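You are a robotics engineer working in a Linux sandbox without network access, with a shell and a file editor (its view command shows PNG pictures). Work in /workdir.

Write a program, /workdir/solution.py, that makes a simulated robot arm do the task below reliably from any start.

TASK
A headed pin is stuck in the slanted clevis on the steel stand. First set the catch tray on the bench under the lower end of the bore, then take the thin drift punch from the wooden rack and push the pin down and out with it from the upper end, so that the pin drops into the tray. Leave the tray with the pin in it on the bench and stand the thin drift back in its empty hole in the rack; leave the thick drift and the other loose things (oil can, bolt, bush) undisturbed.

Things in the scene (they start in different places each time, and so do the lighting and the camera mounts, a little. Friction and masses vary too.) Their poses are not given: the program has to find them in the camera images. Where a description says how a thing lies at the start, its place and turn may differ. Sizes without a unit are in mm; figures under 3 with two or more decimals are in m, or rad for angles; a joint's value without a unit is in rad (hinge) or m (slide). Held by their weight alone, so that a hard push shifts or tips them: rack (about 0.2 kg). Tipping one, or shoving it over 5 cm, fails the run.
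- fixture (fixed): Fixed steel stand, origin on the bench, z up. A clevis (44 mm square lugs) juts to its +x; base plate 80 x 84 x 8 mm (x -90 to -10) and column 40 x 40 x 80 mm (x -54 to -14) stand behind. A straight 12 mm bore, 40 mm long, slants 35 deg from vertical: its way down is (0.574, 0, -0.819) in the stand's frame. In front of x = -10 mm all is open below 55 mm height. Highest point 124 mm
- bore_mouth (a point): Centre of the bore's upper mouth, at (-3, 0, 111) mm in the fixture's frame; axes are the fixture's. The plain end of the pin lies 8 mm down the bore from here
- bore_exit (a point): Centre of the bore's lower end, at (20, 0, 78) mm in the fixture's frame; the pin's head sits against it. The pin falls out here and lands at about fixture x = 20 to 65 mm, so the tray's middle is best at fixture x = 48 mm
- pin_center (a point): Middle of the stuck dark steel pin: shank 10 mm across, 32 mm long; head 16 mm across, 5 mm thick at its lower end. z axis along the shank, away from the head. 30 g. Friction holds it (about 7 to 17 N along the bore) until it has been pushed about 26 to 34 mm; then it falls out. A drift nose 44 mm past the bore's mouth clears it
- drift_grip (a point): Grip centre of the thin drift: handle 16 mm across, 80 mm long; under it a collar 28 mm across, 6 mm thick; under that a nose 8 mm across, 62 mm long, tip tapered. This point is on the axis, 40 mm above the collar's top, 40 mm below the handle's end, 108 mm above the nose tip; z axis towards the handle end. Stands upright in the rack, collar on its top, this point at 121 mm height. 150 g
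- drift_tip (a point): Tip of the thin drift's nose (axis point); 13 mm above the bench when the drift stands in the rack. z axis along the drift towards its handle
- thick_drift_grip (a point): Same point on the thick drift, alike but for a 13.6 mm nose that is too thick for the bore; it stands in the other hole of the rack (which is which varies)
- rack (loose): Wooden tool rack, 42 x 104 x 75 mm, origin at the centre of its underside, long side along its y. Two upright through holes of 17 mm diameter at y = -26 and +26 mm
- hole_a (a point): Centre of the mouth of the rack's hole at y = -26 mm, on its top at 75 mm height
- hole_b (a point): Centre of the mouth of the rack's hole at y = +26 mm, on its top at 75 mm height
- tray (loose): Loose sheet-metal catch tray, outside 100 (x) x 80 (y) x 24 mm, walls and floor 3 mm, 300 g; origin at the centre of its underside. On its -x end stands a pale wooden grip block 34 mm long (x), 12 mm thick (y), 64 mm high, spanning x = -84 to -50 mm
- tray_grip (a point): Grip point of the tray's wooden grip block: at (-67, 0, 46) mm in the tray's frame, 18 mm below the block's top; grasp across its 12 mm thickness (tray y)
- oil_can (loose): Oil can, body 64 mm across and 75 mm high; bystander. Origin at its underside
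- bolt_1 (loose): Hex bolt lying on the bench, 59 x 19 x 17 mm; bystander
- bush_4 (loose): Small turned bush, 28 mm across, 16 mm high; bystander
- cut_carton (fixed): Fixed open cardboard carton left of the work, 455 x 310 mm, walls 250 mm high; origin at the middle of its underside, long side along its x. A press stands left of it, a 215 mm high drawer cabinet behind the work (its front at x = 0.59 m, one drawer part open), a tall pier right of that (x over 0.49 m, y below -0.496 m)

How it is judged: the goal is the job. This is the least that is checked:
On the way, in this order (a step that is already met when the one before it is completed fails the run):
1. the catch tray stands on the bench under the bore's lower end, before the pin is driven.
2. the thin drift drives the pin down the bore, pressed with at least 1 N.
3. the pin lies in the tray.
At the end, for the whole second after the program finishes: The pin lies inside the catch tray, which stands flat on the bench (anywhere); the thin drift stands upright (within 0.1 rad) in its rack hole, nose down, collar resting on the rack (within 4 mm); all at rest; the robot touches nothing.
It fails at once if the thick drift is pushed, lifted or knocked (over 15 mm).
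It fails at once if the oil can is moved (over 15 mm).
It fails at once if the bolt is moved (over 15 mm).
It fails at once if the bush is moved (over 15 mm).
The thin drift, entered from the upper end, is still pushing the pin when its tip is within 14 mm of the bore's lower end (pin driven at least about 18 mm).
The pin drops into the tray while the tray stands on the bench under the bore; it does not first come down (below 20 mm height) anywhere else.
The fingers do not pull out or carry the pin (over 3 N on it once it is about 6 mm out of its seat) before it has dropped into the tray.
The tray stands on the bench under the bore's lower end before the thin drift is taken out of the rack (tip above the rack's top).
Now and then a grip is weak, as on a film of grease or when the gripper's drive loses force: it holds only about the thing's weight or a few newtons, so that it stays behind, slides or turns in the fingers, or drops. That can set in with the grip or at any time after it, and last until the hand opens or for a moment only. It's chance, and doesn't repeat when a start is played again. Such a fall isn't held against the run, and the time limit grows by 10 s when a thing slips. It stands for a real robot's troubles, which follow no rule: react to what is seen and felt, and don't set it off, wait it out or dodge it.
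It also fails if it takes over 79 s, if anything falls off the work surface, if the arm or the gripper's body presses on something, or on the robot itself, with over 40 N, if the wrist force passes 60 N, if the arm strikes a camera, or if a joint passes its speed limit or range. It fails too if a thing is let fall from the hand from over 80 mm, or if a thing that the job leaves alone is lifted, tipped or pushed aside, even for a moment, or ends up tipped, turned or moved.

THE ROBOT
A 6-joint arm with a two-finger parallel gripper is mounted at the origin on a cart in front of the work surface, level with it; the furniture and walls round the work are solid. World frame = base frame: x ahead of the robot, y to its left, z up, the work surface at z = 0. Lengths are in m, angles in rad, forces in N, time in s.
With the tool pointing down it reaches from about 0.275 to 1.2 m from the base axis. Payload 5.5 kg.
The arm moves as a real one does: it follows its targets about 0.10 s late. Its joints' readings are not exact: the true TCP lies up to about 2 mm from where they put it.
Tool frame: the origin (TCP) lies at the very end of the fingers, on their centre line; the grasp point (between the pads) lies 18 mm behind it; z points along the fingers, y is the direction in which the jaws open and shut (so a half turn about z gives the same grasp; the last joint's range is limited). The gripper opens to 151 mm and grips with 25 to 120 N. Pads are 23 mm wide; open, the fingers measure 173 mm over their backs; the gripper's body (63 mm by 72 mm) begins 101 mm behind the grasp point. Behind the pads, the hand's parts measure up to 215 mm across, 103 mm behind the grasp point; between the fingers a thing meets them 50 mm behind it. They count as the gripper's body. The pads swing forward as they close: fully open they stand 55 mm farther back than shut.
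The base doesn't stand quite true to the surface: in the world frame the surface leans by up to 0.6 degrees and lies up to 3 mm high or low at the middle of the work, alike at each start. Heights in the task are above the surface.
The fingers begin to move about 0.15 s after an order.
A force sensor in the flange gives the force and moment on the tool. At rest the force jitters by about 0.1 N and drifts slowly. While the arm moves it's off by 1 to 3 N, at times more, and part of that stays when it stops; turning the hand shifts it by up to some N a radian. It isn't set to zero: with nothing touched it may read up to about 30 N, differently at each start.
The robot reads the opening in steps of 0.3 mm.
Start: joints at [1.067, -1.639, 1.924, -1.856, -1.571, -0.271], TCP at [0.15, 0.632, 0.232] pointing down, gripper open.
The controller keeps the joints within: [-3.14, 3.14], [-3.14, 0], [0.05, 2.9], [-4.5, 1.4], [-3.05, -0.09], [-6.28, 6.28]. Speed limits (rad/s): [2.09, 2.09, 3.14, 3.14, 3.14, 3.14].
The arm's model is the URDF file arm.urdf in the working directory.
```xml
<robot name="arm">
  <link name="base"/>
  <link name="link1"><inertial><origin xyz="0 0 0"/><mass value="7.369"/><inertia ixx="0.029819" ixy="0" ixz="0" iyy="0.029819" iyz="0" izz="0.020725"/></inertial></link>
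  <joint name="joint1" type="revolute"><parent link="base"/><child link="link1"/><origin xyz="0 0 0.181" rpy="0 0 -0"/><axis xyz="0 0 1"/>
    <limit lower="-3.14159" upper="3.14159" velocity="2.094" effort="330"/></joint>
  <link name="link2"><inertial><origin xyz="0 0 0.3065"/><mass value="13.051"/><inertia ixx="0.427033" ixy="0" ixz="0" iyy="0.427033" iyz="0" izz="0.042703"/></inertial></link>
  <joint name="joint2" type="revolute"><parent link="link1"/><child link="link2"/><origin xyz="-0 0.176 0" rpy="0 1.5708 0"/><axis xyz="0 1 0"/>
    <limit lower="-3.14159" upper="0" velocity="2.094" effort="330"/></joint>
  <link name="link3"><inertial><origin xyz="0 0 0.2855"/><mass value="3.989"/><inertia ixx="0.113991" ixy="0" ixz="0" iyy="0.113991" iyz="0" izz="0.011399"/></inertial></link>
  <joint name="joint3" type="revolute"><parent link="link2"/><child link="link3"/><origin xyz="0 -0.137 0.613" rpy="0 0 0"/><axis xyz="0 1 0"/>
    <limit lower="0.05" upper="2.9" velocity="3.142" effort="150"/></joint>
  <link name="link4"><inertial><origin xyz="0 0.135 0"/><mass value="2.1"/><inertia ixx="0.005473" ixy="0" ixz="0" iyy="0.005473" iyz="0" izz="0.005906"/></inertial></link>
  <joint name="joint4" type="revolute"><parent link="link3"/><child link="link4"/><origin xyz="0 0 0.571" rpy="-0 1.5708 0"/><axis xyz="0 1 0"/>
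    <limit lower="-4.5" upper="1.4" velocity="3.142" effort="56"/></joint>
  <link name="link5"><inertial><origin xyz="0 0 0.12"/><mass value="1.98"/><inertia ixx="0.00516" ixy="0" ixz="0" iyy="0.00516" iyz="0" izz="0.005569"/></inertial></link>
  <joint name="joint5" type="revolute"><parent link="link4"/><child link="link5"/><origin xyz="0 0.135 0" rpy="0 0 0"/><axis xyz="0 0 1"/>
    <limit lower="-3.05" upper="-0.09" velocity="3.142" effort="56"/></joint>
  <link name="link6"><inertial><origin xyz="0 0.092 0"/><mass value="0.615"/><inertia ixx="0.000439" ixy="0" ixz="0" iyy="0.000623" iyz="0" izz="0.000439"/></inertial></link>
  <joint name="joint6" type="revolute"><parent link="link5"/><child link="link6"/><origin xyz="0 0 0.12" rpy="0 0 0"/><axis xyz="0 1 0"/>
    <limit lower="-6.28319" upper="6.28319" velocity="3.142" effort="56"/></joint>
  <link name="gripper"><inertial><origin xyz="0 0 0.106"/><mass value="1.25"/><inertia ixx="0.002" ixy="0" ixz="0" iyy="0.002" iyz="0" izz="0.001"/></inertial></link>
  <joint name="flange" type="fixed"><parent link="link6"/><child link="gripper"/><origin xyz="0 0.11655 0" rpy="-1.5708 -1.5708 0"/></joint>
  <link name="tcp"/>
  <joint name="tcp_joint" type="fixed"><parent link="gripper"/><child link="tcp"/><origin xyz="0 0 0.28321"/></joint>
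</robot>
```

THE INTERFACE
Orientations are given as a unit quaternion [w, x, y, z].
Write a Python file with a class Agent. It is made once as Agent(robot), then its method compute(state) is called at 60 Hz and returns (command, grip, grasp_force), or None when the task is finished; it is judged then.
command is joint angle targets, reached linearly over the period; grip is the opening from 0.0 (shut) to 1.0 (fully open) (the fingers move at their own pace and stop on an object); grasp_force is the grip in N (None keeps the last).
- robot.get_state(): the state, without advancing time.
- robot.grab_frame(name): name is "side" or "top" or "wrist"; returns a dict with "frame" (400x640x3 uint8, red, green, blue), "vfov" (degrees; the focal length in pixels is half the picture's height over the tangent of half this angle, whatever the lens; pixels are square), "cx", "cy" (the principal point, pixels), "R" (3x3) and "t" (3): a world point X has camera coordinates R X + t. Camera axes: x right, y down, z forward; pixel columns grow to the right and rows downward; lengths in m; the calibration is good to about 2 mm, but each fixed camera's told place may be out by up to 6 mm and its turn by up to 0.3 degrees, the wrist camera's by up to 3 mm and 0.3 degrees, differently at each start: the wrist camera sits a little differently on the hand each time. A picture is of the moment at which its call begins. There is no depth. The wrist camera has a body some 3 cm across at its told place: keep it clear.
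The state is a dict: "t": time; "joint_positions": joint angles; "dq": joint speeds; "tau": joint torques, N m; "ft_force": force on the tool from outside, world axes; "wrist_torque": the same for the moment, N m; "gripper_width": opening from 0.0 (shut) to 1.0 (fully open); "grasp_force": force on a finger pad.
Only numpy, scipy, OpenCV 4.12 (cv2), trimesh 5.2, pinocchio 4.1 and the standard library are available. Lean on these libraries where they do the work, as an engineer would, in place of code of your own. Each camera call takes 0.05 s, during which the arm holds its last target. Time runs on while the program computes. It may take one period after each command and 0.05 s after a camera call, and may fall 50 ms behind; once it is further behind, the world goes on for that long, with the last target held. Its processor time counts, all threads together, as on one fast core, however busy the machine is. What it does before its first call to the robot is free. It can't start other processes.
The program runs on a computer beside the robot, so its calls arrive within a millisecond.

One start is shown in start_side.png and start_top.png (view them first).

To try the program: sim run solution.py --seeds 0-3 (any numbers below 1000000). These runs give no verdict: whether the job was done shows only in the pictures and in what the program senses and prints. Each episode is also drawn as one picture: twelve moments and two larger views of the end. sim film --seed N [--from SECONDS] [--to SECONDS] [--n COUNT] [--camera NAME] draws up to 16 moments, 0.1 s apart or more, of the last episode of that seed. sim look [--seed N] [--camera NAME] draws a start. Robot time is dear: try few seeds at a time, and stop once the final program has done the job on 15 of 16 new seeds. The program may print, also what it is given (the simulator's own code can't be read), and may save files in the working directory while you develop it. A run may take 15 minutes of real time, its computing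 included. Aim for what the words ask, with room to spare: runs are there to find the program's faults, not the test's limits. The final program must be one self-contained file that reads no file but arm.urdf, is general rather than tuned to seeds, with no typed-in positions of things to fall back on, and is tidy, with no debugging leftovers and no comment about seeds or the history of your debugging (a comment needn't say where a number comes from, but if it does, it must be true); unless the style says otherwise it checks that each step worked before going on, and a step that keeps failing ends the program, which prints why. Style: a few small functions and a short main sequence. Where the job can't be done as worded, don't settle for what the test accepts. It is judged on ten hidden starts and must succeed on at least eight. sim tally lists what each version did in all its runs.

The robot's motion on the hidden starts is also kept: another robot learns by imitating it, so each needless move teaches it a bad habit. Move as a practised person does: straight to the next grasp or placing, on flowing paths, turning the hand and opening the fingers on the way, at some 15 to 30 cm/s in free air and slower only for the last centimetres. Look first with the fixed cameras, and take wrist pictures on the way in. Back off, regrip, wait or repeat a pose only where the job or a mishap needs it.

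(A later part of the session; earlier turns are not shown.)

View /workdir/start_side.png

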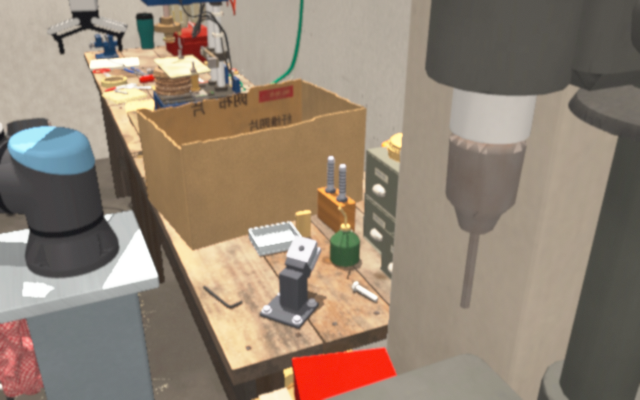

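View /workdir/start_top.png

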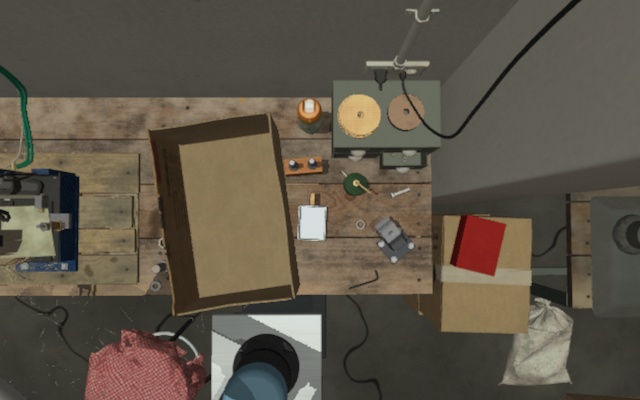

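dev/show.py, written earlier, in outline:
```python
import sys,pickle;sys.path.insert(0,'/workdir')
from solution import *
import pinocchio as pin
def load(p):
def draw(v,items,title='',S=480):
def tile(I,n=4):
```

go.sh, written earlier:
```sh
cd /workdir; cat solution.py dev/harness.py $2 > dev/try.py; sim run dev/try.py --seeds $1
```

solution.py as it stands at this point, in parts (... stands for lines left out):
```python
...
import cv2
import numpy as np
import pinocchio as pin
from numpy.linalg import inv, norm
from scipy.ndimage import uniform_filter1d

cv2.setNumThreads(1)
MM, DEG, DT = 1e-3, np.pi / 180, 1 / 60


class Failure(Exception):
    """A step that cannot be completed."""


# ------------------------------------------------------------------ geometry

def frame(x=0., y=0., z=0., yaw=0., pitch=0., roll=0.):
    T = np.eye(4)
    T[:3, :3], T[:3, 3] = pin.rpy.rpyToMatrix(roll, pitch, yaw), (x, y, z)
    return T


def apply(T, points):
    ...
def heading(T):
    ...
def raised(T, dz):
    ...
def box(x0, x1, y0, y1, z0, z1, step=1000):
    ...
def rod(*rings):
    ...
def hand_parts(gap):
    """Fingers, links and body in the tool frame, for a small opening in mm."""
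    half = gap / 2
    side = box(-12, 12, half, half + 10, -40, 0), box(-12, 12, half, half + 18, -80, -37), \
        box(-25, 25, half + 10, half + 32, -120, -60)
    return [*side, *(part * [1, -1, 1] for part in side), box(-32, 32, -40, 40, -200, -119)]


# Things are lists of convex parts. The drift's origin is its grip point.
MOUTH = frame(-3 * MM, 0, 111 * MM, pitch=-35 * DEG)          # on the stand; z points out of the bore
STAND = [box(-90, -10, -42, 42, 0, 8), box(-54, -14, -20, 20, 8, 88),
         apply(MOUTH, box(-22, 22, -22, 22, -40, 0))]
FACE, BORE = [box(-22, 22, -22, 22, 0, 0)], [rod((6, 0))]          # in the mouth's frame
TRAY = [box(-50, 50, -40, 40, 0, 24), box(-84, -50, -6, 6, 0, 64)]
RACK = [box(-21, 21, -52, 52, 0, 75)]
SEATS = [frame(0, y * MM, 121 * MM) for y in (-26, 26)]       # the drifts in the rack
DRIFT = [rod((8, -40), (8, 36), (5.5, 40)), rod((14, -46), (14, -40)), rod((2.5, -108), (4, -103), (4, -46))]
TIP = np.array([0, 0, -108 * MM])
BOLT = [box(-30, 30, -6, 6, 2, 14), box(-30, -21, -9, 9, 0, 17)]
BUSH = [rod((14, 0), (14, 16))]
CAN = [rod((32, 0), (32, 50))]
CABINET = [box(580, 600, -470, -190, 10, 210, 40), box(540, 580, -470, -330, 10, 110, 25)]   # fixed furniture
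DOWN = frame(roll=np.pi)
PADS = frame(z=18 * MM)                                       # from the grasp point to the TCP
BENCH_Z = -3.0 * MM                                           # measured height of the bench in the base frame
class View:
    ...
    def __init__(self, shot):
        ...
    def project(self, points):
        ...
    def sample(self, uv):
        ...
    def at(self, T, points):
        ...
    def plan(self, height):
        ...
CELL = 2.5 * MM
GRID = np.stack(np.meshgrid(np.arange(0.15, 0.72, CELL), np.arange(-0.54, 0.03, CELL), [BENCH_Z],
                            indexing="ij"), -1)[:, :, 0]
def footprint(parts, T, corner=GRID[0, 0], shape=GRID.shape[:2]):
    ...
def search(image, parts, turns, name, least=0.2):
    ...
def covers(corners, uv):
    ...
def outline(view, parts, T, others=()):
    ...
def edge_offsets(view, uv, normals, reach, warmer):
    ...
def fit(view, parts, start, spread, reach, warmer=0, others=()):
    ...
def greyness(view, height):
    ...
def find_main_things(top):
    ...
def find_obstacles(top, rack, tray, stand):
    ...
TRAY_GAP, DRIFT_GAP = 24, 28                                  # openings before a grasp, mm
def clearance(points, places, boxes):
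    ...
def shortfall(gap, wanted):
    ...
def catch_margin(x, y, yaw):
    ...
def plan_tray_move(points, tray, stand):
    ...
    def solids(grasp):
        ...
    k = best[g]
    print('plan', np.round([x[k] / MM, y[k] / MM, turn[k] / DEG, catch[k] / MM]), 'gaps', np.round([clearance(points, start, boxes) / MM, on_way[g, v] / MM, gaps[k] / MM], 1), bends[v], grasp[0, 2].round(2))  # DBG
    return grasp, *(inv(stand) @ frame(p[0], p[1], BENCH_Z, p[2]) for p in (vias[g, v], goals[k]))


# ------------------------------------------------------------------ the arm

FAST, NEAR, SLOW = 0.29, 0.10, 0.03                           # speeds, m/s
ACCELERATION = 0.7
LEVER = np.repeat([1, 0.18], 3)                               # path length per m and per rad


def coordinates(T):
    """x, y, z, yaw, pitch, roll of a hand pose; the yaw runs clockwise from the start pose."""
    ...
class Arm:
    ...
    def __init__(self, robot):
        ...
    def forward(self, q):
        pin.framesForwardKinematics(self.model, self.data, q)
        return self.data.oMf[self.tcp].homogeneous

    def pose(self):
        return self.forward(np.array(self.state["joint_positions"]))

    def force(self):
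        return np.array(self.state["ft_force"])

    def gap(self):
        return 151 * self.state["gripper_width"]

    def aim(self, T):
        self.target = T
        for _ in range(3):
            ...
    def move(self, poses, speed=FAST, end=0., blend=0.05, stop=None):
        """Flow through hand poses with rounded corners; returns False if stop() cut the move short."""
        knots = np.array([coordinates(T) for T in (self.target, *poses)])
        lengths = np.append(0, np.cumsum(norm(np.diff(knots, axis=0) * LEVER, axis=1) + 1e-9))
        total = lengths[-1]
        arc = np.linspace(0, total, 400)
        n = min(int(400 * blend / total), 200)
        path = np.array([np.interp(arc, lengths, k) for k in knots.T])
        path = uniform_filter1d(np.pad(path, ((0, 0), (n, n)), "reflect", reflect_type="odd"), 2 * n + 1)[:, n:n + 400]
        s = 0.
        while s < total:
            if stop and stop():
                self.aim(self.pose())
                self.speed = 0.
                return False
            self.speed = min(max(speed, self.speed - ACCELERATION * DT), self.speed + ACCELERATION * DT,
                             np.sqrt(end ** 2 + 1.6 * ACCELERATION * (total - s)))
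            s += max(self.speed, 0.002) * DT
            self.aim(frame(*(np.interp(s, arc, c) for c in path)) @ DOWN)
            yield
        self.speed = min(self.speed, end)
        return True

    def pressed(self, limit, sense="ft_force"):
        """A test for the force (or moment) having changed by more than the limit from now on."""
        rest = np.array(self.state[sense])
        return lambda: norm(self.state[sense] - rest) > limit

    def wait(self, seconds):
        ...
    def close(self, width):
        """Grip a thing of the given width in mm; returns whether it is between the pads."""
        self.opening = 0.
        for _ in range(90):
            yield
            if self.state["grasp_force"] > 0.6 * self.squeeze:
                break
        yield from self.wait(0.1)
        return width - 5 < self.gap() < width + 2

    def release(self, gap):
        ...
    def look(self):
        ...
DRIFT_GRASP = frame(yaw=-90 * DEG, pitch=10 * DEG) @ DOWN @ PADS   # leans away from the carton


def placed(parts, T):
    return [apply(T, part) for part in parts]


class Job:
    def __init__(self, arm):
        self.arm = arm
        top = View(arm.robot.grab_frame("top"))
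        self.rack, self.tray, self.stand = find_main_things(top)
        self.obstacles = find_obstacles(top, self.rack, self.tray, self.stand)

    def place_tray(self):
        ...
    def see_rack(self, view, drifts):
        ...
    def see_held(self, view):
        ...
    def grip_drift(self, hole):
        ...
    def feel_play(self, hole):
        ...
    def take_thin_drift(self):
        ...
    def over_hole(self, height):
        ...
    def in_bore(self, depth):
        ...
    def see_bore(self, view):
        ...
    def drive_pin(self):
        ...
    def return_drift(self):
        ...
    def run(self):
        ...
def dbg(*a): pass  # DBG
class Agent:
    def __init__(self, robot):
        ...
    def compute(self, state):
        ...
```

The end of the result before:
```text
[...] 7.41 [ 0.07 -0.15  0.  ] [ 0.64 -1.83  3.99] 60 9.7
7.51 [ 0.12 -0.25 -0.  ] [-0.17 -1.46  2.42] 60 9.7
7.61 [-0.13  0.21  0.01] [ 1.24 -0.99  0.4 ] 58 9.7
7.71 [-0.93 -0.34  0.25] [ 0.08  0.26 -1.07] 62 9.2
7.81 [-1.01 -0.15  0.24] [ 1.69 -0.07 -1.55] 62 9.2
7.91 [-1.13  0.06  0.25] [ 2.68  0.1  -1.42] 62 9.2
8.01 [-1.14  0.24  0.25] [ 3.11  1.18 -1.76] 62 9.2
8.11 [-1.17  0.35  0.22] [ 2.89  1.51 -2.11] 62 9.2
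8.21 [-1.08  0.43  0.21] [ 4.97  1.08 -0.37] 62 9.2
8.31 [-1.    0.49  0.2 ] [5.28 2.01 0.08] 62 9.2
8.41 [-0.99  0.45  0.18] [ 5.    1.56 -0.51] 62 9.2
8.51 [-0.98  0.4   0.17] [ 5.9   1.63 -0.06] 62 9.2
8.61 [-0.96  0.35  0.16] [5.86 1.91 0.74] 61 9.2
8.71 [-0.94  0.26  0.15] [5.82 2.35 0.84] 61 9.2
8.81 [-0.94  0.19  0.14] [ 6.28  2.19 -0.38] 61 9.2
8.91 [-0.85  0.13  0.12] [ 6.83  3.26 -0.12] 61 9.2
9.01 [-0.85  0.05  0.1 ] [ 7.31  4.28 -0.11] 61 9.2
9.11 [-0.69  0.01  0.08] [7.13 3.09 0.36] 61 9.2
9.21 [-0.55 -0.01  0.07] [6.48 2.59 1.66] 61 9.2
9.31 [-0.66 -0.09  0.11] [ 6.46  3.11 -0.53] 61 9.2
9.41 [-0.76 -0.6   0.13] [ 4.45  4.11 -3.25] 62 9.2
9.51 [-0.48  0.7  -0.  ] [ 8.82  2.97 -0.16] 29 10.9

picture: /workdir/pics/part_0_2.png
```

```bash
cd /workdir; cat > dev/t6.py <<'E'
import sys;sys.path.insert(0,'dev')
from show import *
I=[]
for p in(1797,1798):
    st,V=load(p)
    for n,t,v,it in V:
        if n=='bore' or (n=='held' and (17<t<19 and p==1797 or 24<t<25)): I.append(cv2.resize(np.uint8(v.rgb-5)[:260,120:480,::-1],None,fx=2.5,fy=2.5,interpolation=2))
cv2.imwrite('pics/a.png',tile(I,2))
E
python3 dev/t6.py
```

View /workdir/pics/a.png

View /workdir/pics/part_0_2.png

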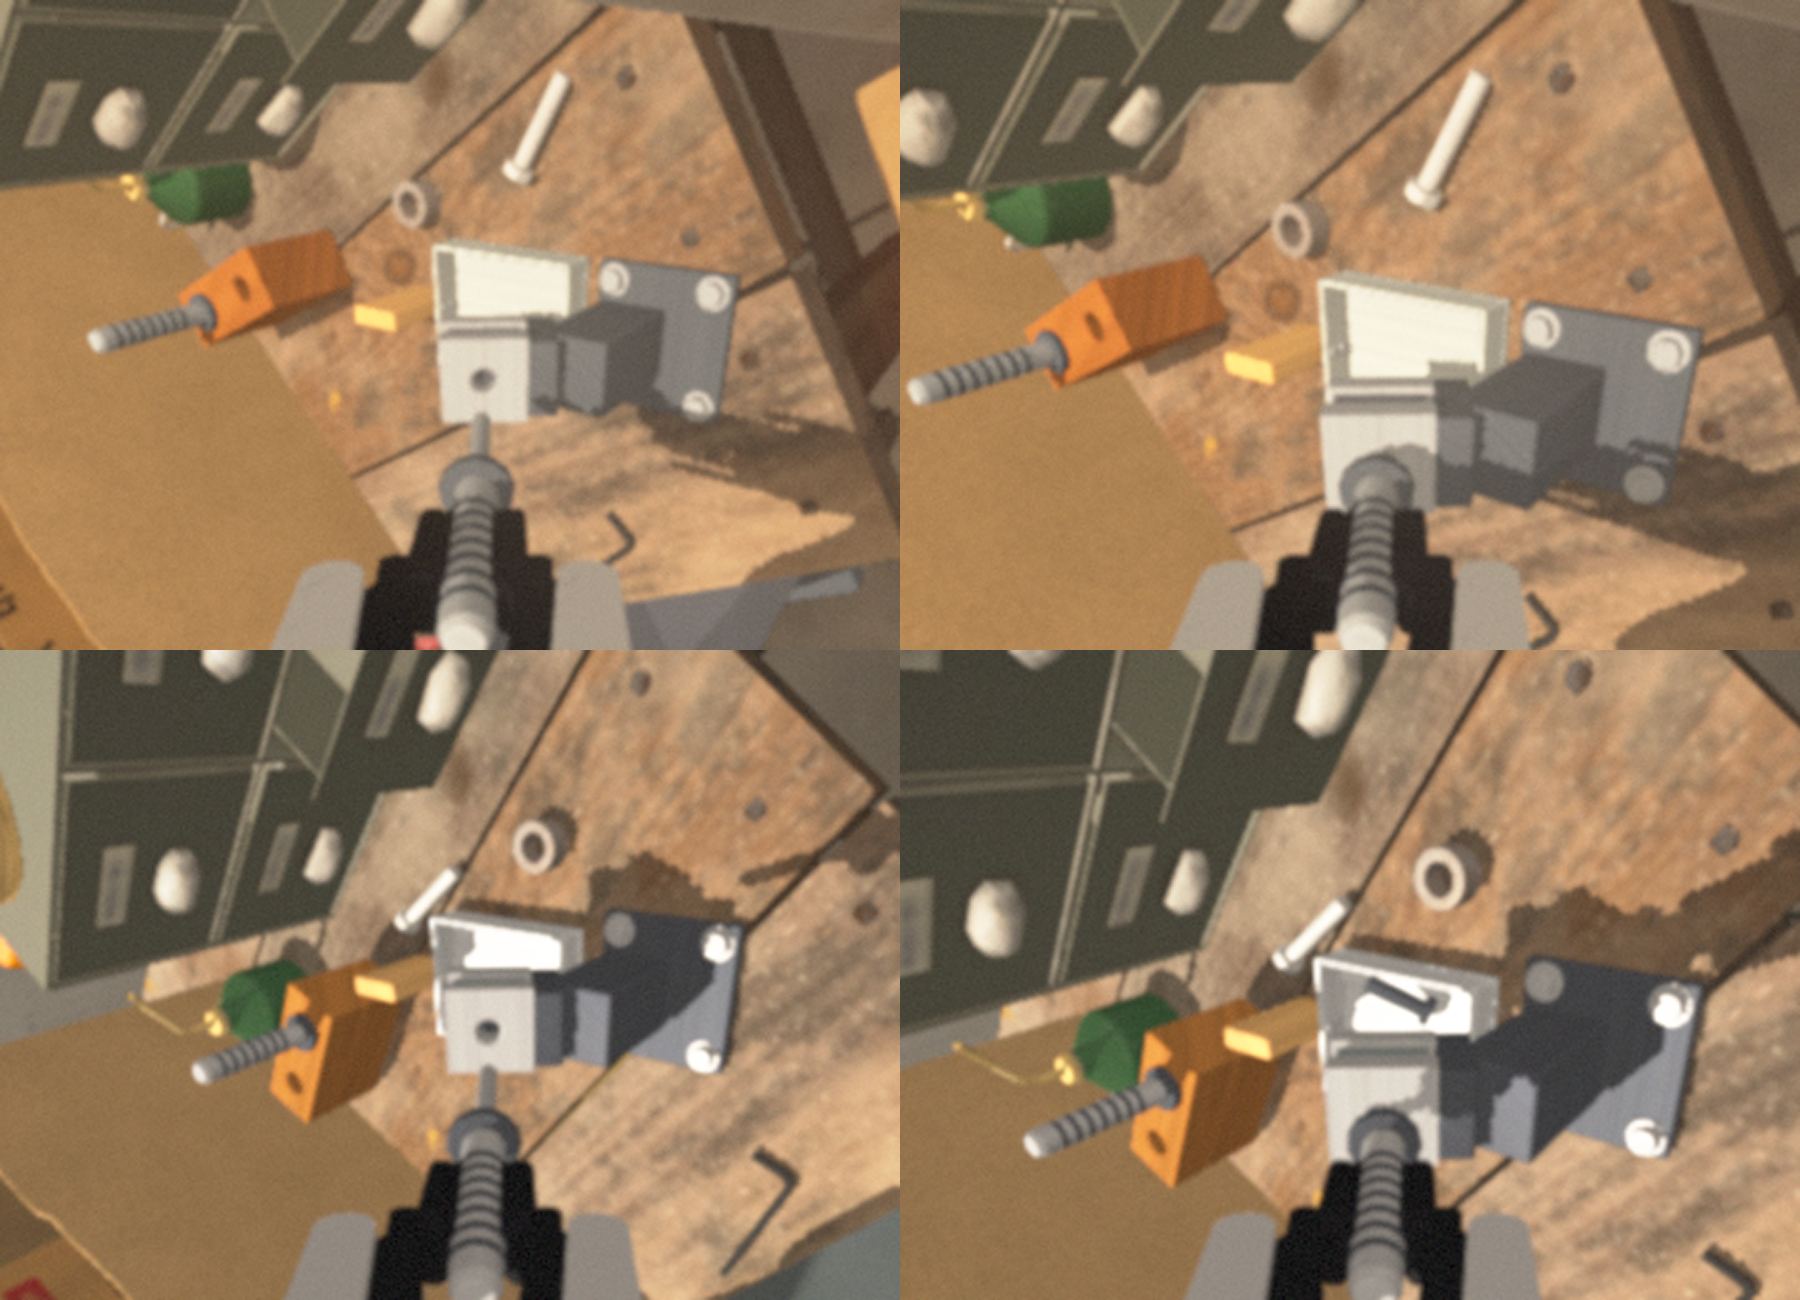

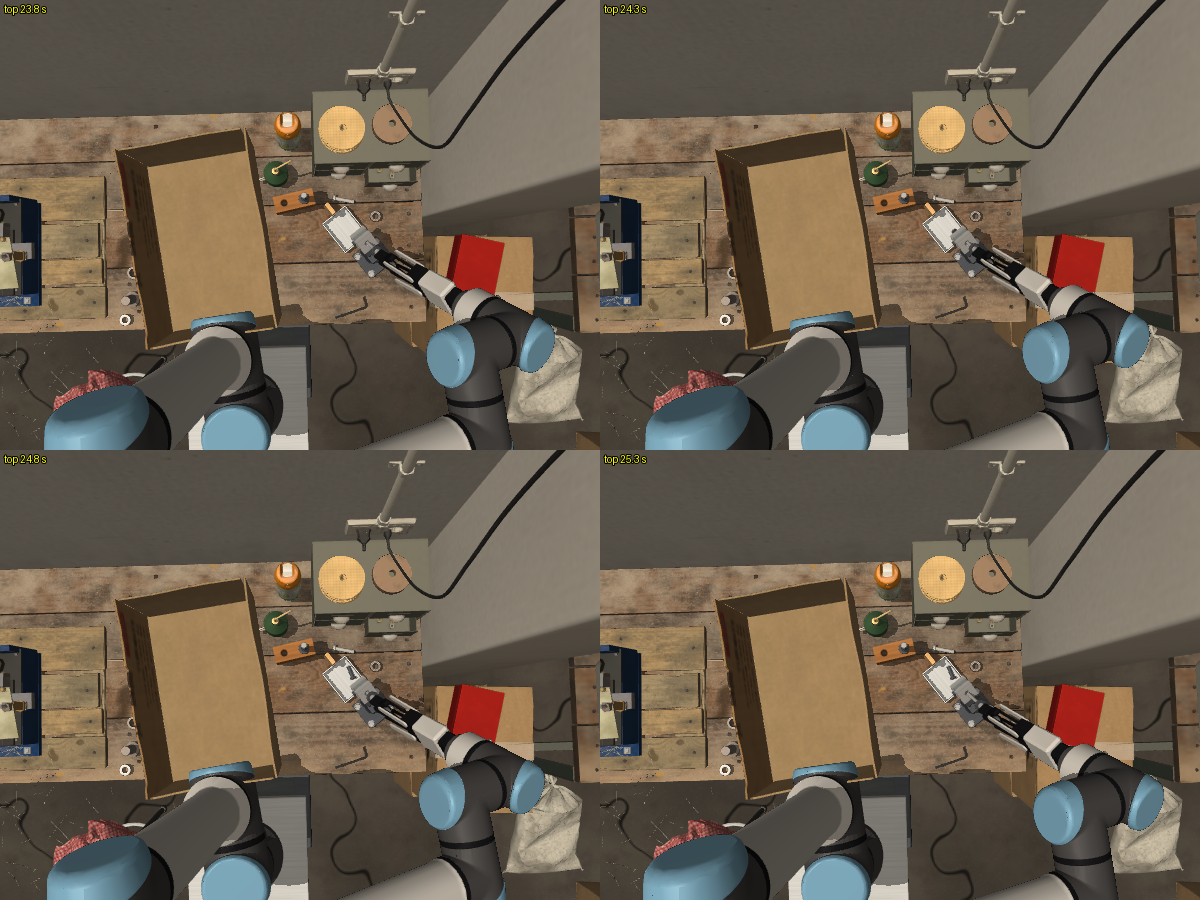

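```bash
cd /workdir; python3 - <<'E'
s=open('solution.py').read()
s=s.replace("box(-32, 32, -40, 40, -200, -119)]","box(-15, 15, -40, 40, -200, -125)]")
s=s.replace('''class Failure(Exception):
    """A step that cannot be completed."""
''','''class Failure(Exception):
    """A step that cannot be completed."""


class Dropped(Exception):
    """The fingers have closed on nothing while carrying the drift."""
''')
s=s.replace('''    def force(self):
        return np.array(self.state["ft_force"])

''','')
a=s.index("    def pressed(");b=s.index("    def wait(")
s=s[:a]+'''    def pressed(self, limit):
        """A test for the force having changed by more than the limit from now on."""
        rest = np.array(self.state["ft_force"])
        return lambda: norm(self.state["ft_force"] - rest) > limit

    def twisted(self, limit):
        """The same for the moment in the hand's axes, which feels small sideways forces better."""
        def moment():
            return self.state["wrist_torque"] @ self.pose()[:3, :3]
        rest = moment()
        return lambda: norm(moment() - rest) > limit

    def weak(self):
        return self.state["grasp_force"] < 0.6 * self.squeeze

'''+s[b:]
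s=s.replace('''            if self.state["grasp_force"] > 0.6 * self.squeeze:
                break''','''            if not self.weak():
                break''').replace("for _ in range(90):","for _ in range(40):")
s=s.replace('''        while s < total:
''','''        while s < total:
            if self.opening == 0 and self.gap() < 4:
                self.speed = 0.
                raise Dropped
''')
s=s.replace('''"""The fingers have closed on nothing while carrying the drift."""''','''"""The fingers have closed on nothing during a move."""''')
a=s.index("class Job:");b=s.index("def dbg(")
s=s[:a]+'''def upright(T):
    return frame(*T[:3, 3])


def planar(T):
    return np.array([*T[:3, 3], heading(T) % (2 * np.pi)])


class Job:
    """What is known of the scene, and the steps of the job."""

    def __init__(self, arm):
        self.arm = arm
        top = View(arm.robot.grab_frame("top"))
        self.rack, self.tray, self.stand = find_main_things(top)
        self.obstacles = find_obstacles(top, self.rack, self.tray, self.stand)
        self.hole = 0                    # the rack hole taken to be the thin drift's
        self.held = inv(DRIFT_GRASP)     # the drift in the tool frame

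    # ---- the tray

    def see_tray(self, view, *guesses):
        fits = [fit(view, TRAY[:1], T, (8, 8, 0, 0, 0, 4), 10, -1, placed(TRAY[1:], T) + placed(STAND, self.stand))
                for T in guesses]
        self.tray, share = max(fits, key=lambda f: f[1])
        dbg('tray', view, [(TRAY, self.tray), (STAND, self.stand)], share, (inv(self.stand) @ self.tray)[:2, 3] / MM)  # DBG
        if share < 0.25:
            raise Failure("the wrist camera does not find the tray")

    def see_stand(self, view):
        old = self.stand  # DBG
        self.stand, _ = fit(view, STAND, self.stand, (2, 2, 0, 0, 0, 1), 3, -1, placed(TRAY, self.tray))
        dbg('stand', None, None, _, (inv(old) @ self.stand)[:2, 3] / MM)  # DBG

    def approach_tray(self, grasp):
        """Pass over the carton, and correct the top camera's error with a wrist picture on the way down."""
        arm, before = self.arm, self.tray
        over = raised(self.tray @ grasp, 0.29)
        a, b = coordinates(arm.target), coordinates(over)
        way = 0.9 * a + 0.1 * b + [0, 0, 0.09, 0, 0, 0], np.r_[0.38, 0.15, b[2], (a + b)[3:] / 2]
        arm.opening = TRAY_GAP / 151
        yield from arm.move([*(frame(*p) @ DOWN for p in way), over, raised(over, -0.16)], end=NEAR, blend=0.1)
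        view = arm.look()
        self.see_tray(view, before)
        shift = upright(self.tray - before)
        self.obstacles, self.rack, self.stand = apply(shift, self.obstacles), shift @ self.rack, shift @ self.stand
        self.see_stand(view)

    def carry_tray(self, grasp, bend, goal):
        """Take the tray towards its goal and let go; a slip cuts the way short."""
        arm = self.arm
        if not (yield from arm.move([raised(self.tray @ grasp, 0.05), self.tray @ grasp], 0.2, stop=arm.pressed(12))):
            raise Failure("the hand met something on its way to the tray")
        slipping = arm.twisted(0.55)
        if (yield from arm.close(12)):
            a, b, c = planar(self.tray), planar(self.stand @ bend), planar(self.stand @ goal)
            path = [frame(*(1 - u) ** 2 * a + 2 * u * (1 - u) * b + u ** 2 * c) @ grasp for u in np.linspace(0, 1, 9)]
            yield from arm.move([raised(path[0], 0.005)], NEAR, end=NEAR)
            ok = yield from arm.move([*(raised(T, 0.013) for T in path), raised(path[-1], 0.002)], 0.2, end=CREEP,
                                blend=0.012, stop=lambda: slipping() or arm.weak())
            dbg('carried', None, None, ok)  # DBG
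            if ok:
                yield from arm.move([raised(arm.target, -0.005)], CREEP, stop=arm.pressed(3))
            else:
                yield from arm.move([raised(arm.target, path[0][2, 3] + MM - arm.target[2, 3])], SLOW, stop=arm.pressed(6))
        yield from arm.release(TRAY_GAP)

    def place_tray(self):
        arm = self.arm
        plan = plan_tray_move(self.obstacles, self.tray, self.stand)
        yield from self.approach_tray(plan[0])
        for _ in range(4):
            yield from self.carry_tray(*plan)
            left = arm.target @ inv(plan[0])
            left = frame(*left[:2, 3], BENCH_Z, heading(left))
            yield from arm.move([raised(arm.target, 0.09)], end=NEAR)
            view = arm.look()
            self.see_tray(view, left, self.tray)
            self.see_stand(view)
            T = inv(self.stand) @ self.tray
            if norm((T - plan[2])[:2, 3]) < 10 * MM and catch_margin(*T[:2, 3], heading(T)) > 6 * MM:
                return
            print("The tray slipped; taking it again.")
            plan = plan_tray_move(self.obstacles, self.tray, self.stand)
        raise Failure("the tray does not get under the bore")

    # ---- the drift

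    def seats(self):
        return [self.rack @ seat for seat in SEATS]

    def over_hole(self, height):
        """Hand pose that holds the drift at a height above its seat in the rack."""
        return raised(upright(self.seats()[self.hole]), height) @ inv(self.held)

    def in_bore(self, depth):
        """Hand pose that holds the drift's tip at a depth in the bore."""
        return self.stand @ MOUTH @ frame(z=-TIP[2] - depth) @ inv(self.held)

    def see_rack(self, view, drift):
        """Refit the rack, then the collar of our drift, expected at the given pose; returns pose and share."""
        other = placed(DRIFT[:2], self.seats()[1 - self.hole])
        self.rack, _ = fit(view, RACK, self.rack, (3, 3, 0, 0, 0, 1.5), 4, 1, other + placed(DRIFT, drift))
        T, share = fit(view, DRIFT[1:2], drift, (2, 2, 0, 0, 0, 0), 4, -1, [other[0], apply(drift, DRIFT[0])])
        dbg('rack', view, [(RACK, self.rack), (DRIFT[:2], T)], _, share, (inv(self.seats()[self.hole]) @ T)[:2, 3] / MM)  # DBG
        return T, share

    def see_bore(self, view):
        mouth, share = fit(view, FACE, self.stand @ MOUTH, (3, 3, 0, 0, 0, 1), 5, 0, placed(DRIFT, view.hand @ self.held))
        dbg('bore', view, [(FACE, mouth), (DRIFT, view.hand @ self.held)], share, (inv(self.stand @ MOUTH) @ mouth)[:2, 3] / MM)  # DBG
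        if share > 0.5:
            self.stand = mouth @ inv(MOUTH)

    def has_slid(self, view, parts=DRIFT):
        """Whether the drift has moved in the fingers; if so, its pose there is measured anew."""
        def refit(slide, turn):
            return fit(view, parts, view.hand @ self.held @ frame(z=slide * MM, roll=turn * DEG), (0.2, 1, 5, 3, 0, 0), 3)

        def shifted(T):
            shift = apply(inv(view.hand @ self.held) @ T, TIP) - TIP
            dbg('held', view, [(parts, T)], share, shift / MM)  # DBG
            return abs(shift[1]) > 2.5 * MM or abs(shift[2]) > 3 * MM

        T, share = refit(0, 0)
        if share > 0.75 and not shifted(T):
            return False
        T, share = max((refit(slide, turn) for slide in range(-48, 17, 8) for turn in (0, -8, 8)), key=lambda f: f[1])
        if not shifted(T):
            return False
        self.held = inv(view.hand) @ T
        return True

    def grip_drift(self):
        """Grip the drift standing in the hole, with a wrist picture on the way in."""
        arm, self.held = self.arm, inv(DRIFT_GRASP)
        arm.opening = DRIFT_GAP / 151
        clear = raised(arm.target, max(0, 0.185 - arm.target[2, 3]))
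        yield from arm.move([clear, self.over_hole(0.1), self.over_hole(0.07)], end=NEAR, blend=0.04)
        drift, share = self.see_rack(arm.look(), self.seats()[self.hole])
        grasp = upright(drift) @ DRIFT_GRASP
        if share < 0.4 or not (yield from arm.move([raised(grasp, 0.05), grasp], 0.15, stop=arm.pressed(10))):
            raise Failure("the drift in the rack cannot be reached")
        return (yield from arm.close(16))

    def feel_play(self):
        """Tell the drifts, whose noses are hidden, by their play in the hole: 4.5 mm (thin) or 1.7 mm (thick)."""
        arm, grasp = self.arm, self.arm.target
        yield from arm.move([raised(grasp, 1.5 * MM)], SLOW)
        yield from arm.wait(0.15)
        touched = arm.twisted(0.25)
        aside = frame(*self.rack[:3, 1] * 3.5 * MM) @ self.over_hole(1.5 * MM)
        free = yield from arm.move([aside], CREEP, stop=touched)
        if free:
            yield from arm.wait(0.15)
            view, free = arm.look(), not touched()
            drift, share = self.see_rack(view, view.hand @ self.held)
            if free and share > 0.4 and (inv(self.seats()[self.hole]) @ drift)[1, 3] > 2.6 * MM:
                return "thin"
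        slipped = free or arm.weak()
        dbg('play', None, None, free, arm.weak(), (inv(self.seats()[self.hole]) @ arm.pose() @ self.held)[:2, 3] / MM)  # DBG
        yield from arm.move([raised(grasp, 1.5 * MM), raised(grasp, 0.3 * MM)], 0.015, blend=0)
        return "unclear" if slipped else "thick"

    def lift_drift(self):
        """Lift most of the nose out of the rack; puts the drift back unless it has come along firmly."""
        arm = self.arm
        yield from arm.move([self.over_hole(0.006), self.over_hole(0.04)], 0.15, end=NEAR, blend=0.005)
        if not (self.has_slid(arm.look(), DRIFT[:2]) or arm.weak()):
            return True
        print("The drift slipped; taking it again.")
        yield from self.seat_drift()
        return False

    def seat_drift(self):
        arm = self.arm
        if (yield from arm.move([self.over_hole(0.003)], NEAR, end=CREEP, stop=arm.pressed(6))):
            yield from arm.move([self.over_hole(-0.006)], CREEP, stop=arm.pressed(3))

    def take_thin_drift(self):
        known = False
        for _ in range(6):
            if (yield from self.grip_drift()):
                kind = "thin" if known else (yield from self.feel_play())
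                known = kind == "thin"
                if known and (yield from self.lift_drift()):
                    return
                if kind == "thick":
                    self.hole = 1 - self.hole
            yield from self.arm.release(DRIFT_GAP)
        raise Failure("the thin drift cannot be told or cannot be held")

    def enter_bore(self):
        arm = self.arm
        for _ in range(3):
            view = arm.look()
            self.has_slid(view)
            self.see_bore(view)
            if (yield from arm.move([self.in_bore(-0.015), self.in_bore(-0.005)], NEAR, end=0.012, blend=0.005,
                                    stop=arm.pressed(8))):
                if (yield from arm.move([self.in_bore(0.005)], 0.012, end=0.012, stop=arm.pressed(8))):
                    return
            dbg('missed', None, None, (inv(self.stand @ MOUTH) @ arm.target @ self.held)[:3, 3] / MM + TIP / MM)  # DBG
            yield from arm.move([self.in_bore(-0.035)], NEAR)
        raise Failure("the drift does not enter the bore")

    def regrip_in_bore(self):
        """Let the bore and the lower finger carry the drift, and take a fresh grip."""
        print("The drift slipped in the bore; taking it again.")
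        arm = self.arm
        yield from arm.release(DRIFT_GAP - 4)
        yield from arm.wait(0.3)
        view = arm.look()
        guesses = [self.stand @ MOUTH @ frame(z=-TIP[2] - depth * MM) for depth in range(8, 63, 6)]
        drift, share = max((fit(view, DRIFT[:2], T, (2, 0.5, 4, 1, 1, 0), 3) for T in guesses), key=lambda f: f[1])
        depth = -apply(inv(self.stand @ MOUTH) @ drift, TIP)[2]
        dbg('regrip', view, [(DRIFT[:2], drift)], share, depth / MM)  # DBG
        self.held = inv(DRIFT_GRASP)
        yield from arm.move([self.in_bore(depth)], NEAR, stop=arm.pressed(10))
        if not (yield from arm.close(16)):
            raise Dropped
        return depth

    def drive_pin(self):
        arm = self.arm
        yield from arm.move([self.over_hole(0.18), self.in_bore(-0.095), self.in_bore(-0.04)], end=NEAR)
        yield from self.enter_bore()
        for _ in range(4):
            through = yield from arm.move([self.in_bore(0.046)], 0.025, stop=arm.pressed(30))
            if self.has_slid(arm.look(), DRIFT[:2]) or arm.weak():
                through = (yield from self.regrip_in_bore()) > 0.046
            elif not through:
                raise Failure("the pin does not yield")
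            if through:
                dbg('pin', arm.look(), [(TRAY, self.tray)]); dbg('pintop', View(arm.robot.grab_frame("top")), [(TRAY, self.tray)])  # DBG
                return
        raise Failure("the drift keeps slipping against the pin")

    def leave_bore(self):
        arm = self.arm
        for _ in range(4):
            yield from arm.move([self.in_bore(0.02)], NEAR, end=NEAR)
            if not (self.has_slid(arm.look(), DRIFT[:2]) or arm.weak()):
                return
            yield from arm.move([self.in_bore(0.055)], SLOW, stop=arm.pressed(8))
            yield from self.regrip_in_bore()
        raise Failure("the drift does not come out of the bore")

    def return_drift(self):
        arm = self.arm
        yield from self.leave_bore()
        yield from arm.move([self.in_bore(-0.07), self.over_hole(0.18), self.over_hole(0.11)], end=NEAR)
        for _ in range(3):
            view = arm.look()
            self.has_slid(view)
            self.see_rack(view, view.hand @ self.held)
            if (yield from arm.move([self.over_hole(0.08), self.over_hole(0.068)], 0.15, end=SLOW, blend=0.005, stop=arm.pressed(8))):
                if (yield from arm.move([self.over_hole(0.055)], SLOW, end=SLOW, stop=arm.pressed(5))):
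                    break
            yield from arm.move([raised(arm.target, 0.03)], NEAR)
        else:
            raise Failure("the drift does not enter its hole")
        yield from self.seat_drift()
        dbg('seat', None, None, (inv(self.seats()[self.hole]) @ arm.target @ self.held)[:3, 3] / MM)  # DBG
        yield from arm.release(DRIFT_GAP)
        yield from arm.move([raised(arm.target, 0.085)])
        if self.see_rack(arm.look(), self.seats()[self.hole])[1] < 0.4:
            raise Failure("the drift is not seated in the rack")

    def run(self):
        try:
            yield from self.place_tray()
            yield from self.take_thin_drift()
            yield from self.drive_pin()
            yield from self.return_drift()
        except Dropped:
            yield from self.arm.wait(1.5)
            dbg('dropped', self.arm.look(), [(TRAY, self.tray), (RACK, self.rack)])  # DBG
            raise Failure("dropped")


'''+s[b:]
s=s.replace("FAST, NEAR, SLOW = 0.29, 0.10, 0.03  ","FAST, NEAR, SLOW, CREEP = 0.29, 0.10, 0.03, 0.007")
s=s.replace("FACE, BORE = [box(-22, 22, -22, 22, 0, 0)], [rod((6, 0))] ","FACE = [box(-22, 22, -22, 22, 0, 0)]                  ")
open('solution.py','w').write(s)
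E
cat > dev/t7.py <<'E'
import sys;sys.path.insert(0,'dev')
from show import *
np.set_printoptions(precision=2,suppress=True,linewidth=150)
for p in(1797,1798):
    st,V=load(p)
    for n,t,v,it in V:
        if n!='held':continue
        v.hidden=placed(hand_parts(13.5),v.hand);g=v.hand@inv(DRIFT_GRASP)
        for parts in DRIFT,DRIFT[:2]:
            T,sh=fit(v,parts,g,(0.2,1,5,3,0,0),3);print(round(t,1),round(sh,2),(apply(inv(g)@T,TIP)-TIP)/MM,len(outline(v,parts,T)[0]),end='   ')
        print()
E
python3 dev/t7.py
```

```text
12.9 0.81 [ 0.01 -2.08  0.81] 72   12.9 0.79 [ 0.02 -2.24  0.77] 50   
15.2 0.99 [ 0.08  0.71 -1.2 ] 68   15.2 1.0 [ 0.02  1.11 -0.86] 49   
18.0 0.71 [-0.04  0.27 -1.35] 68   18.0 1.0 [-0.04 -0.09 -1.51] 50   
20.8 0.99 [ 0.    0.14 -1.67] 68   20.8 0.9 [-0.01  1.23 -1.18] 50   
19.6 0.95 [-0.04  2.97  0.21] 64   19.6 1.0 [-0.01  1.75 -0.24] 49   
21.8 0.94 [-0.03  1.61 -0.66] 68   21.8 0.96 [-0.04  1.52 -0.58] 50   
24.7 0.64 [ 0.01  1.9  -0.67] 66   24.7 0.94 [ 0.02  1.66 -0.69] 49   
27.3 1.0 [-0.07  1.96 -0.59] 67   27.3 0.98 [-0.02  1.86 -0.49] 48
```

```bash
cd /workdir; sed -i 's/rod((8, -40), (8, 36), (5.5, 40))/rod((8, -40), (8, 35), (5.5, 39.5))/; s/abs(shift\[1\]) > 2.5 \* MM or abs(shift\[2\]) > 3 \* MM/abs(shift[1]) > 3.5 * MM or abs(shift[2]) > 3.5 * MM/' solution.py; python3 dev/t7.py; bash dev/go.sh 4-9 | tee data/out1.txt
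```

```text
12.9 0.78 [ 0.02 -2.56  1.09] 73   12.9 0.78 [ 0.02 -2.58  1.05] 51   
15.2 0.99 [ 0.07  0.39 -0.81] 70   15.2 1.0 [ 0.01  0.68 -0.55] 50   
18.0 0.69 [-0.04 -0.14 -1.  ] 69   18.0 1.0 [-0.04 -0.52 -1.16] 50   
20.8 0.99 [-0.   -0.11 -1.26] 69   20.8 0.9 [-0.    0.78 -0.83] 50   
19.6 0.94 [-0.04  2.43  0.5 ] 66   19.6 1.0 [-0.01  1.36  0.15] 49   
21.8 0.97 [-0.03  1.07 -0.41] 68   21.8 0.96 [-0.04  1.09 -0.23] 50   
24.7 0.65 [ 0.02  1.29 -0.43] 67   24.7 0.94 [ 0.02  1.23 -0.34] 49   
27.3 1.0 [-0.07  1.62 -0.21] 66   27.3 0.98 [-0.01  1.44 -0.14] 48   
seed 4: ran (19.37 s, 1.54 s of it while the program computed)
  peaks (forces smoothed over 0.04 s; joint_speed as a share of its limit): {'wrist_N': 13.28, 'joint_speed': 0.37}
  printed:
    plan [54.  6. 15. 13.] gaps [15.   8.8  5.2] [0.   0.04 0.  ] 0.0
    5.98 tray 0.68414664 [ 75.49 138.9 ]
    5.98 stand 0.7498799 [ 1.48 -3.63]
    7.38 carried False
    8.27 tray 0.83996844 [ 72.68 146.17]
    8.27 stand 0.64643794 [-0.43 -0.04]
    The tray slipped; taking it again.
    plan [42. 12. 90. 14.] gaps [15.   4.3 11.2] [0.   0.04 0.  ] 0.0
    9.77 carried False
    10.65 tray 0.79484296 [ 73.7  145.89]
    10.65 stand 0.66284245 [0.02 0.  ]
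    The tray slipped; taking it again.
    plan [44. 18. 90. 13.] gaps [15.   6.5 14.4] [-0.04  0.07  0.  ] 0.0
    13.18 carried False
    14.45 tray 0.6845019 [ 66.06 134.8 ]
    14.45 stand 0.79578936 [0.25 0.82]
    The tray slipped; taking it again.
    plan [42. 12. 90. 14.] gaps [11.6  6.3 12.1] [0.04 0.   0.  ] 0.0
    16.74 carried False
    17.64 tray 0.59509397 [68.85 59.67]
    17.64 stand 0.8916535 [0.19 0.65]
    The tray slipped; taking it again.
    plan [42. 12. 90. 14.] gaps [15.   9.3 12.3] [0. 0. 0.] 0.0
    Stopped: the tray does not get under the bore.
    log 1997
seed 5: ran (17.12 s, 1.55 s of it while the program computed)
  peaks (forces smoothed over 0.04 s; joint_speed as a share of its limit): {'wrist_N': 11.44, 'joint_speed': 0.3}
  printed:
    plan [48.  0.  0. 19.] gaps [24.   7.6  8. ] [-0.04  0.    0.  ] 0.0
    5.58 tray 0.8472222 [116.3   99.22]
    5.58 stand 0.83088607 [ 0.76 -1.5 ]
    7.08 carried False
    7.97 tray 0.875 [111.61  96.48]
    7.97 stand 0.79164666 [0.02 0.12]
    The tray slipped; taking it again.
    plan [48.  0.  0. 19.] gaps [29.3 10.8  7.7] [-0.04  0.07  0.  ] 0.0
    9.62 carried False
    10.52 tray 0.8206897 [106.46  98.9 ]
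    10.52 stand 0.830348 [-0.12 -0.17]
    The tray slipped; taking it again.
    plan [48.  0.  0. 19.] gaps [34.4  8.1  7.7] [-0.04  0.    0.  ] 0.0
    12.16 carried False
    13.06 tray 0.8611111 [101.43  94.36]
    13.06 stand 0.8248275 [-0.05 -0.01]
    The tray slipped; taking it again.
    plan [48.  0.  0. 19.] gaps [37.6  8.6  7.6] [-0.04  0.    0.  ] 0.0
    14.60 carried False
    15.50 tray 0.8819444 [96.18 90.91]
    15.50 stand 0.8348624 [-0.1   0.11]
    The tray slipped; taking it again.
    plan [48.  0.  0. 19.] gaps [33.4  7.9  7.6] [-0.04  0.    0.  ] 0.0
    Stopped: the tray does not get under the bore.
    log 1999
seed 6: ran (17.14 s, 1.39 s of it while the program computed)
  peaks (forces smoothed over 0.04 s; joint_speed as a share of its limit): {'wrist_N': 13.83, 'joint_speed': 0.26}
  printed:
    plan [50.  0.  0. 17.] gaps [7.8 3.1 9.5] [-0.07  0.07  0.  ] 0.34
    6.12 tray 0.8187197 [75.59 54.67]
    6.12 stand 0.91502434 [ 0.93 -1.08]
    7.48 carried False
    8.37 tray 0.81611085 [73.98 52.37]
    8.37 stand 0.73091936 [-0.34 -0.01]
    The tray slipped; taking it again.
    plan [ 54.   6. -15.  16.] gaps [8.9 5.9 5.8] [0.   0.04 0.  ] 0.34
    9.65 carried False
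    10.53 tray 0.8251865 [74.68 52.03]
    10.53 stand 0.74404955 [-0.01  0.06]
    The tray slipped; taking it again.
    plan [48.  0.  0. 19.] gaps [9.6 2.8 8.4] [-0.07  0.07  0.  ] 0.34
    11.92 carried False
    12.80 tray 0.82095516 [75.02 51.97]
    12.80 stand 0.7383955 [ 0.07 -0.1 ]
    The tray slipped; taking it again.
    plan [50. -6.  0. 17.] gaps [ 8.3  7.  10.6] [-0.07  0.07  0.5 ] 0.17
    14.49 carried False
    15.39 tray 0.83715373 [73.96 53.91]
    15.39 stand 0.7097341 [-0.15 -0.36]
    The tray slipped; taking it again.
    plan [50.  6.  0. 17.] gaps [10.4  7.  10.4] [-0.07  0.07  0.5 ] 0.17
    Stopped: the tray does not get under the bore.
    log 2000
seed 7: ran (24.42 s, 0.34 s of it while the program computed)
  peaks (forces smoothed over 0.04 s; joint_speed as a share of its limit): {'wrist_N': 15.87, 'joint_speed': 0.5}
  printed:
    plan [50.  0.  0. 17.] gaps [19.2 15.  10. ] [0. 0. 0.] 0.0
    5.44 tray 0.7613979 [145.43  64.2 ]
    5.44 stand 0.6538275 [ 0.52 -1.59]
    7.97 carried True
    9.14 tray 0.9471007 [51.84  0.58]
    9.14 stand 0.67125285 [-0.23  0.9 ]
    10.19 rack 0.92913383 0.8717949 [0.56 0.42]
    12.01 rack 0.98290515 0.94871795 [-0.29  3.27]
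    12.44 held 0.92 [ 0.    0.99 -1.72]
    14.68 held 0.8486113 [ 0.02  2.08 -1.65]
    14.68 bore 0.89285713 [-0.93  1.33]
    17.64 held 0.94 [-0.02  0.43 -2.07]
    17.64 pin
    17.64 pintop
    18.12 held 0.93955195 [-0.02  0.7  -1.86]
    20.21 held 0.7953336 [-0.02 -0.85 -1.65]
    20.21 rack 0.96225625 0.6666667 [-0.64 -0.53]
    22.14 seat [-0.08  0.07  0.41]
    23.07 rack 0.9765625 0.8974359 [0.01 0.28]
    log 2001
seed 8: ran (27.75 s, 0.35 s of it while the program computed)
  peaks (forces smoothed over 0.04 s; joint_speed as a share of its limit): {'wrist_N': 13.47, 'joint_speed': 0.46}
  printed:
    plan [50.  0.  0. 17.] gaps [33.  10.8 10. ] [0.   0.04 0.  ] 0.0
    5.68 tray 0.53414667 [ 57.37 125.69]
    5.68 stand 0.65966797 [ 0.54 -1.07]
    8.25 carried True
    9.45 tray 0.59821427 [52.79  2.48]
    9.45 stand 0.8974004 [-1.12  1.  ]
    10.58 rack 1.0 0.9736842 [0.13 0.41]
    12.15 play False False [-0.04  2.23]
    13.48 rack 0.99285716 0.9 [-0.02  0.84]
    15.23 rack 0.991127 0.9444444 [-0.84  3.92]
    15.67 held 0.92 [-0.04 -0.49 -0.35]
    17.97 held 0.98507464 [-0.06  0.98 -0.58]
    17.97 bore 0.54651165 [-1.56 -1.4 ]
    20.93 held 0.93877554 [-0.03  1.5  -1.  ]
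    20.93 pin
    20.93 pintop
    21.42 held 0.9583333 [ 0.03  1.55 -0.36]
    23.55 held 0.8787879 [-0.1   1.83  0.07]
    23.55 rack 0.9931507 0.75242645 [-0.09  1.32]
    25.47 seat [-0.15  0.07  0.47]
    26.40 rack 0.98571426 0.8484849 [-1.38  0.63]
    log 2038
seed 9: ran (27.77 s, 0.35 s of it while the program computed)
  peaks (forces smoothed over 0.04 s; joint_speed as a share of its limit): {'wrist_N': 12.18, 'joint_speed': 0.45}
  printed:
    plan [50.  0.  0. 17.] gaps [31.3 18.7 10. ] [0. 0. 0.] 0.0
    5.37 tray 0.72698486 [154.22  68.6 ]
    5.37 stand 0.8645143 [ 1.03 -1.78]
    7.77 carried True
    8.95 tray 0.59674186 [52.37 -0.  ]
    8.95 stand 0.8515062 [-0.88  1.28]
    10.15 rack 0.9101113 0.82051283 [0.46 0.25]
    11.70 play False False [0.16 1.98]
    13.03 rack 0.9312977 0.8974359 [-0.09  0.7 ]
    14.82 rack 0.99045753 0.9714286 [-0.41  3.76]
    15.25 held 0.9411765 [-0.03 -0.91 -0.02]
    17.77 held 0.87574023 [ 0.11  0.54 -0.39]
    17.77 bore 0.91764706 [-0.04 -0.32]
    20.73 held 1.0 [-0.04 -0.49 -0.41]
    20.73 pin
    20.73 pintop
    21.22 held 1.0 [ 0.   -0.01 -0.35]
    23.57 held 1.0 [-0.01 -0.11 -0.35]
    23.57 rack 0.9927536 0.87772286 [0.62 0.8 ]
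    25.48 seat [-0.1   0.1   0.49]
    26.42 rack 0.95556813 0.94871795 [-0.35  0.06]
    log 2041
seed 4 drawn, picture: /workdir/pics/film_50_4.png
seed 5 drawn, picture: /workdir/pics/film_50_5.png
seed 6 drawn, picture: /workdir/pics/film_50_6.png
seed 7 drawn, picture: /workdir/pics/film_50_7.png
seed 8 drawn, picture: /workdir/pics/film_50_8.png
seed 9 drawn, picture: /workdir/pics/film_50_9.png
6 run
```

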